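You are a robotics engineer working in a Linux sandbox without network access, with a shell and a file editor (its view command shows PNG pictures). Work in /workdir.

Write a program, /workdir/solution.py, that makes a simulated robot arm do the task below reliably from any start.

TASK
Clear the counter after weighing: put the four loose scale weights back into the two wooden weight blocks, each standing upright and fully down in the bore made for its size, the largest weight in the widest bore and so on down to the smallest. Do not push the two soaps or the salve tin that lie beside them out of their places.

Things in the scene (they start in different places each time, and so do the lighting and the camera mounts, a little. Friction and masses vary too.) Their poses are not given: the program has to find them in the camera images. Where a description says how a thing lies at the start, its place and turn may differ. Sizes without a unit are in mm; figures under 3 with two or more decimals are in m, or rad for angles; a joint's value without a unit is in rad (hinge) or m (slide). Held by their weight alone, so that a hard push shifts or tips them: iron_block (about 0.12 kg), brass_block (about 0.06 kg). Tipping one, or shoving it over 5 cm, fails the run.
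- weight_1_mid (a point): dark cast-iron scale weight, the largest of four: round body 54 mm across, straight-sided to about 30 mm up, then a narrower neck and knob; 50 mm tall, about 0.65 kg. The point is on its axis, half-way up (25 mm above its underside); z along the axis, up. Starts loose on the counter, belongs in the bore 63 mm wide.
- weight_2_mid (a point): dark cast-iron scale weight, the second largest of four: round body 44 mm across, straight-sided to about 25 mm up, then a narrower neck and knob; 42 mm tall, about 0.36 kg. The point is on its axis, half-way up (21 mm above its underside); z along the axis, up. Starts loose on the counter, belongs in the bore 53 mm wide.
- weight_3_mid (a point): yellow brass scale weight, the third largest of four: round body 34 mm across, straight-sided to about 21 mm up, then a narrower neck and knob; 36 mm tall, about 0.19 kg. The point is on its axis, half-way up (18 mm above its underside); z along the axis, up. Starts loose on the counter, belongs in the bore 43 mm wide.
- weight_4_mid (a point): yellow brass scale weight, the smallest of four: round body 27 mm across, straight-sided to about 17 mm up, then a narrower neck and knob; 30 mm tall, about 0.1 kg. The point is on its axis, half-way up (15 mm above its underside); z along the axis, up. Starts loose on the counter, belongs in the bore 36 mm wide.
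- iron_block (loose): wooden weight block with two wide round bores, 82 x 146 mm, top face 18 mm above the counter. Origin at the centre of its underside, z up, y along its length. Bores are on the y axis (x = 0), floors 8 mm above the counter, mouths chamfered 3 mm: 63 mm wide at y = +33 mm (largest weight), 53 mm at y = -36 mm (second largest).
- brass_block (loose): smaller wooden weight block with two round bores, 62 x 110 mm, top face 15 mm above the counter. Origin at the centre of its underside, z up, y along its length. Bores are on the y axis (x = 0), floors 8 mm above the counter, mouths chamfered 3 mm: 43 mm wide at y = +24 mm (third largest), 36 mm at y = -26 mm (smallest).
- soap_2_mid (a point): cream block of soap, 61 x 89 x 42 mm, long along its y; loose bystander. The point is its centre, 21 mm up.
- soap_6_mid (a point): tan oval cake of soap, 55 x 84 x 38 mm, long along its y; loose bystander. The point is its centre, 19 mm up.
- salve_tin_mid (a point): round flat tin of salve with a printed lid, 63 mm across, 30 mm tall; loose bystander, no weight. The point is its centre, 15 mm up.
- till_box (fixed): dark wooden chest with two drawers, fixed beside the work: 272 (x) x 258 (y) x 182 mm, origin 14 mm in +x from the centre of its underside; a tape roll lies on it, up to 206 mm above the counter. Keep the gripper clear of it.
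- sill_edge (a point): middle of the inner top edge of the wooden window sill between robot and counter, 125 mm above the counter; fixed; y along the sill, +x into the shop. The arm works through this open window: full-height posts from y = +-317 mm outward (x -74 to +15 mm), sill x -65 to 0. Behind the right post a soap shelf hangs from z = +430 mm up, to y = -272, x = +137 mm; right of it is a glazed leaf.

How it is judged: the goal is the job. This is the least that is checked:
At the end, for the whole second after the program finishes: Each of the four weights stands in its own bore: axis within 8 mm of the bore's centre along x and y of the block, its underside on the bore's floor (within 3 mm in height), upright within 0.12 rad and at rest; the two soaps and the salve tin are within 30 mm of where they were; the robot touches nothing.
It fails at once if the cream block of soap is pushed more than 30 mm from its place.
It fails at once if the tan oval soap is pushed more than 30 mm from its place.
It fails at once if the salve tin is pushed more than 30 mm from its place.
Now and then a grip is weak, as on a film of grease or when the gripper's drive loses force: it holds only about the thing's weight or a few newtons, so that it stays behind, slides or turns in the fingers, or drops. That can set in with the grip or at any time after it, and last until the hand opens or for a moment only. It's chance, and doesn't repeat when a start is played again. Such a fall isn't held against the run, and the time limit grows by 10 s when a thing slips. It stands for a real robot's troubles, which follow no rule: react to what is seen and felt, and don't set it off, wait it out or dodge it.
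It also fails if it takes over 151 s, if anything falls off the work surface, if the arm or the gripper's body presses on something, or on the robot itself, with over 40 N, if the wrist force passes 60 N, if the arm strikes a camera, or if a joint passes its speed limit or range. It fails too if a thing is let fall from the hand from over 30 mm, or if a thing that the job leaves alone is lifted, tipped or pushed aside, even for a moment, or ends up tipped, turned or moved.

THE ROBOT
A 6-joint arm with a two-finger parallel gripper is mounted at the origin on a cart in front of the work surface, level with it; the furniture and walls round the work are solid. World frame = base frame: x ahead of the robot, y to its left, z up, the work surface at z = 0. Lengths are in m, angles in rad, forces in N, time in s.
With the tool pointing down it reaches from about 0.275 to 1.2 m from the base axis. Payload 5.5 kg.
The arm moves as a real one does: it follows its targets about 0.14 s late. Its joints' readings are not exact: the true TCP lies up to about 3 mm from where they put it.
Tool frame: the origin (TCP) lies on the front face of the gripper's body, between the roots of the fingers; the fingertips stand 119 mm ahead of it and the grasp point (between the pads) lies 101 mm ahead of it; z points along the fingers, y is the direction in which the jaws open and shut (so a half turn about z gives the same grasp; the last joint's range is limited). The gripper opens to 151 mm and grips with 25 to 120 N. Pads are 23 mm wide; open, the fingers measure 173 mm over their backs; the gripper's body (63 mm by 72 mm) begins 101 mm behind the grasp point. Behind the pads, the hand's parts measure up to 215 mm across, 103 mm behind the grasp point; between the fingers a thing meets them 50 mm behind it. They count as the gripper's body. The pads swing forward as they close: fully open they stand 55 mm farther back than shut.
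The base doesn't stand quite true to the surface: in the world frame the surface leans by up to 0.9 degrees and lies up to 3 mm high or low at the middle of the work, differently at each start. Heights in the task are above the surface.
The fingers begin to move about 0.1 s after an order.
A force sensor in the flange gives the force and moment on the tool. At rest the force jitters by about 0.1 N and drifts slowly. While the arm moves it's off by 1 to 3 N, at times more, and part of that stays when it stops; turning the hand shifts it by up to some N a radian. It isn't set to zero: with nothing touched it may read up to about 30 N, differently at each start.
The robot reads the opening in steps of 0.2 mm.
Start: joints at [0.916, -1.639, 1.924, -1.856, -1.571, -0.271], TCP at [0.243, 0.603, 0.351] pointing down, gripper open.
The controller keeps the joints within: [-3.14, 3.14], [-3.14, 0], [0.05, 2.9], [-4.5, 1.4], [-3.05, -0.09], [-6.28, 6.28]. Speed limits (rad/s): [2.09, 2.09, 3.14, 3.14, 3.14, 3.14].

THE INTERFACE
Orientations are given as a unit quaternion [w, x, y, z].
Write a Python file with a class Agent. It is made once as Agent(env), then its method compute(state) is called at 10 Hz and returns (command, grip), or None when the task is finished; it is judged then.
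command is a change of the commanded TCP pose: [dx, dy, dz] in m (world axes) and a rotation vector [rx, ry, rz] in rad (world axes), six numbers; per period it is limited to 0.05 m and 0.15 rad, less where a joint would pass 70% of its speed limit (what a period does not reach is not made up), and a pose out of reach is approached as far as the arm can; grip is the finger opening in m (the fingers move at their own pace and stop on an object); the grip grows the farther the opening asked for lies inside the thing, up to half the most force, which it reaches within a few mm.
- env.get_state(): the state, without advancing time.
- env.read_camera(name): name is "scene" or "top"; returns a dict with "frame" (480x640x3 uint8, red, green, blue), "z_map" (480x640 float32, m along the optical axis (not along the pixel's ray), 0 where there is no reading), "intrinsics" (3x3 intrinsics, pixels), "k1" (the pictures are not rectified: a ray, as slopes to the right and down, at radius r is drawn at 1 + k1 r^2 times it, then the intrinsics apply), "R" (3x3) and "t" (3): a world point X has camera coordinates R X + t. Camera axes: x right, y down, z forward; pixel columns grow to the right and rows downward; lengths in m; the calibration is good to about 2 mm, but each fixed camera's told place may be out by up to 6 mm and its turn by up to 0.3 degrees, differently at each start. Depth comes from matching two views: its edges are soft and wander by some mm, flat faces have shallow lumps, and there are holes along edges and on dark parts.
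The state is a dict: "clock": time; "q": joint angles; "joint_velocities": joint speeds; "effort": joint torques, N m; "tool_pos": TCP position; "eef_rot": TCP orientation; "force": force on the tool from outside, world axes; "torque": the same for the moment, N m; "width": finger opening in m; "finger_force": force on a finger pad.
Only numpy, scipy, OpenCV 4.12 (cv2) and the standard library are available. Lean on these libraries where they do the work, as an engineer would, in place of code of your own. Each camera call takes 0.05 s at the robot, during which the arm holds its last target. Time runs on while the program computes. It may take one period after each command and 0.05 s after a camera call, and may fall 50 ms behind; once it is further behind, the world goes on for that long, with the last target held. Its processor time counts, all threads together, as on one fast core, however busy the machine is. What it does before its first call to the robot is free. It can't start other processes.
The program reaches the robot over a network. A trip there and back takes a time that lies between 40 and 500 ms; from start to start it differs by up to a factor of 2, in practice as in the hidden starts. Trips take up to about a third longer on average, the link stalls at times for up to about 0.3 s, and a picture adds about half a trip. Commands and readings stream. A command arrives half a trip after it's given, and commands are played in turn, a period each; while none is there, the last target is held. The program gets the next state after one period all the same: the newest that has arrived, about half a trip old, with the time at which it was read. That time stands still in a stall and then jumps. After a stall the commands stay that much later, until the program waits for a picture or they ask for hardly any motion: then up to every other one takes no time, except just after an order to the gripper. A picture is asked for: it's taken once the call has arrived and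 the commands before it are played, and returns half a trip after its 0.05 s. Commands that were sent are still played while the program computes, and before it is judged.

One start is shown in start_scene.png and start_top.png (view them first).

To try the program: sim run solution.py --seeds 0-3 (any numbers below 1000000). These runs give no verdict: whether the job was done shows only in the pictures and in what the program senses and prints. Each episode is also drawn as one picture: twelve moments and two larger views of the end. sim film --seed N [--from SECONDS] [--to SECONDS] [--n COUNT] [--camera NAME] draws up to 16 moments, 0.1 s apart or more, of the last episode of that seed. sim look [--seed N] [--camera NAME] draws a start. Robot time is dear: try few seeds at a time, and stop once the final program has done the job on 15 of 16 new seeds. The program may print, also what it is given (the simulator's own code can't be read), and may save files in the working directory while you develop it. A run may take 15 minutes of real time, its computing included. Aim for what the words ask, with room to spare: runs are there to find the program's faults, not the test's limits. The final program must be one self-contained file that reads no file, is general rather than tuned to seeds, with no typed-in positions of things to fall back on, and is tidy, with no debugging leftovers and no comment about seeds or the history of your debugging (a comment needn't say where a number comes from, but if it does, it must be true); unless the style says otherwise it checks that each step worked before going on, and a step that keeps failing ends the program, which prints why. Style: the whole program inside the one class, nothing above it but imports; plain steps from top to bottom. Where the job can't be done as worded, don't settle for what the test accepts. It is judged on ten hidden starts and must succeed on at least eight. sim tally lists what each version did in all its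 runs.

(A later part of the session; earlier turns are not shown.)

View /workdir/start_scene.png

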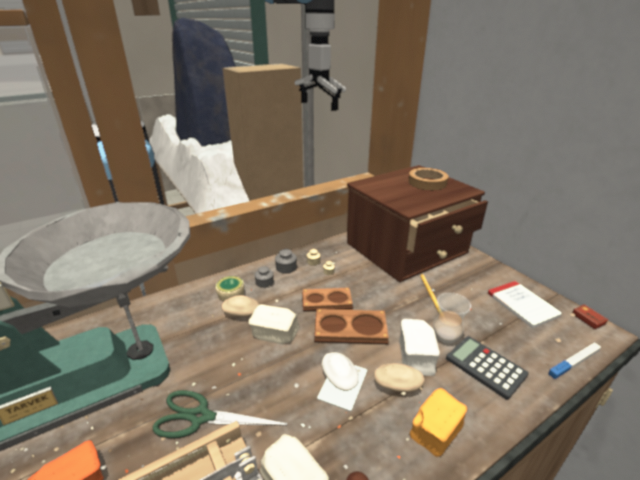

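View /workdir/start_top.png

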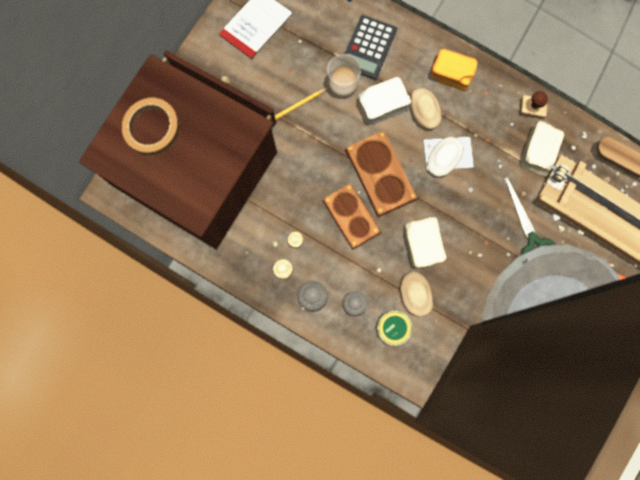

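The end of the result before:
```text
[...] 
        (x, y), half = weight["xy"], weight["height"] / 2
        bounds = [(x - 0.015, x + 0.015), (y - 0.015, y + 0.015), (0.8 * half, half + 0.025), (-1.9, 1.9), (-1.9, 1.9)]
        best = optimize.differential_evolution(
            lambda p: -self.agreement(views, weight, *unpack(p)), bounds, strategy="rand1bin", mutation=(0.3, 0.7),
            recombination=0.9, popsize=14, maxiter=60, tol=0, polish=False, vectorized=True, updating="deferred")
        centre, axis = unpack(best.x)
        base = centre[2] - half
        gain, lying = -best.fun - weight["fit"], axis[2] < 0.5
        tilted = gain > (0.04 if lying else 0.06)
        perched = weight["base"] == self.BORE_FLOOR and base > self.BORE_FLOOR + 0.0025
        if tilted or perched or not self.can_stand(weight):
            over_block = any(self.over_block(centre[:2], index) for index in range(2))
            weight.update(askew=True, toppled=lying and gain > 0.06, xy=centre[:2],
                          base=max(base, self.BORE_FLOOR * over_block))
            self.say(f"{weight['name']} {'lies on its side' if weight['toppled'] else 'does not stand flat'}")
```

View /workdir/pics/part_4_3000.png

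View /workdir/pics/film_83_3000.png

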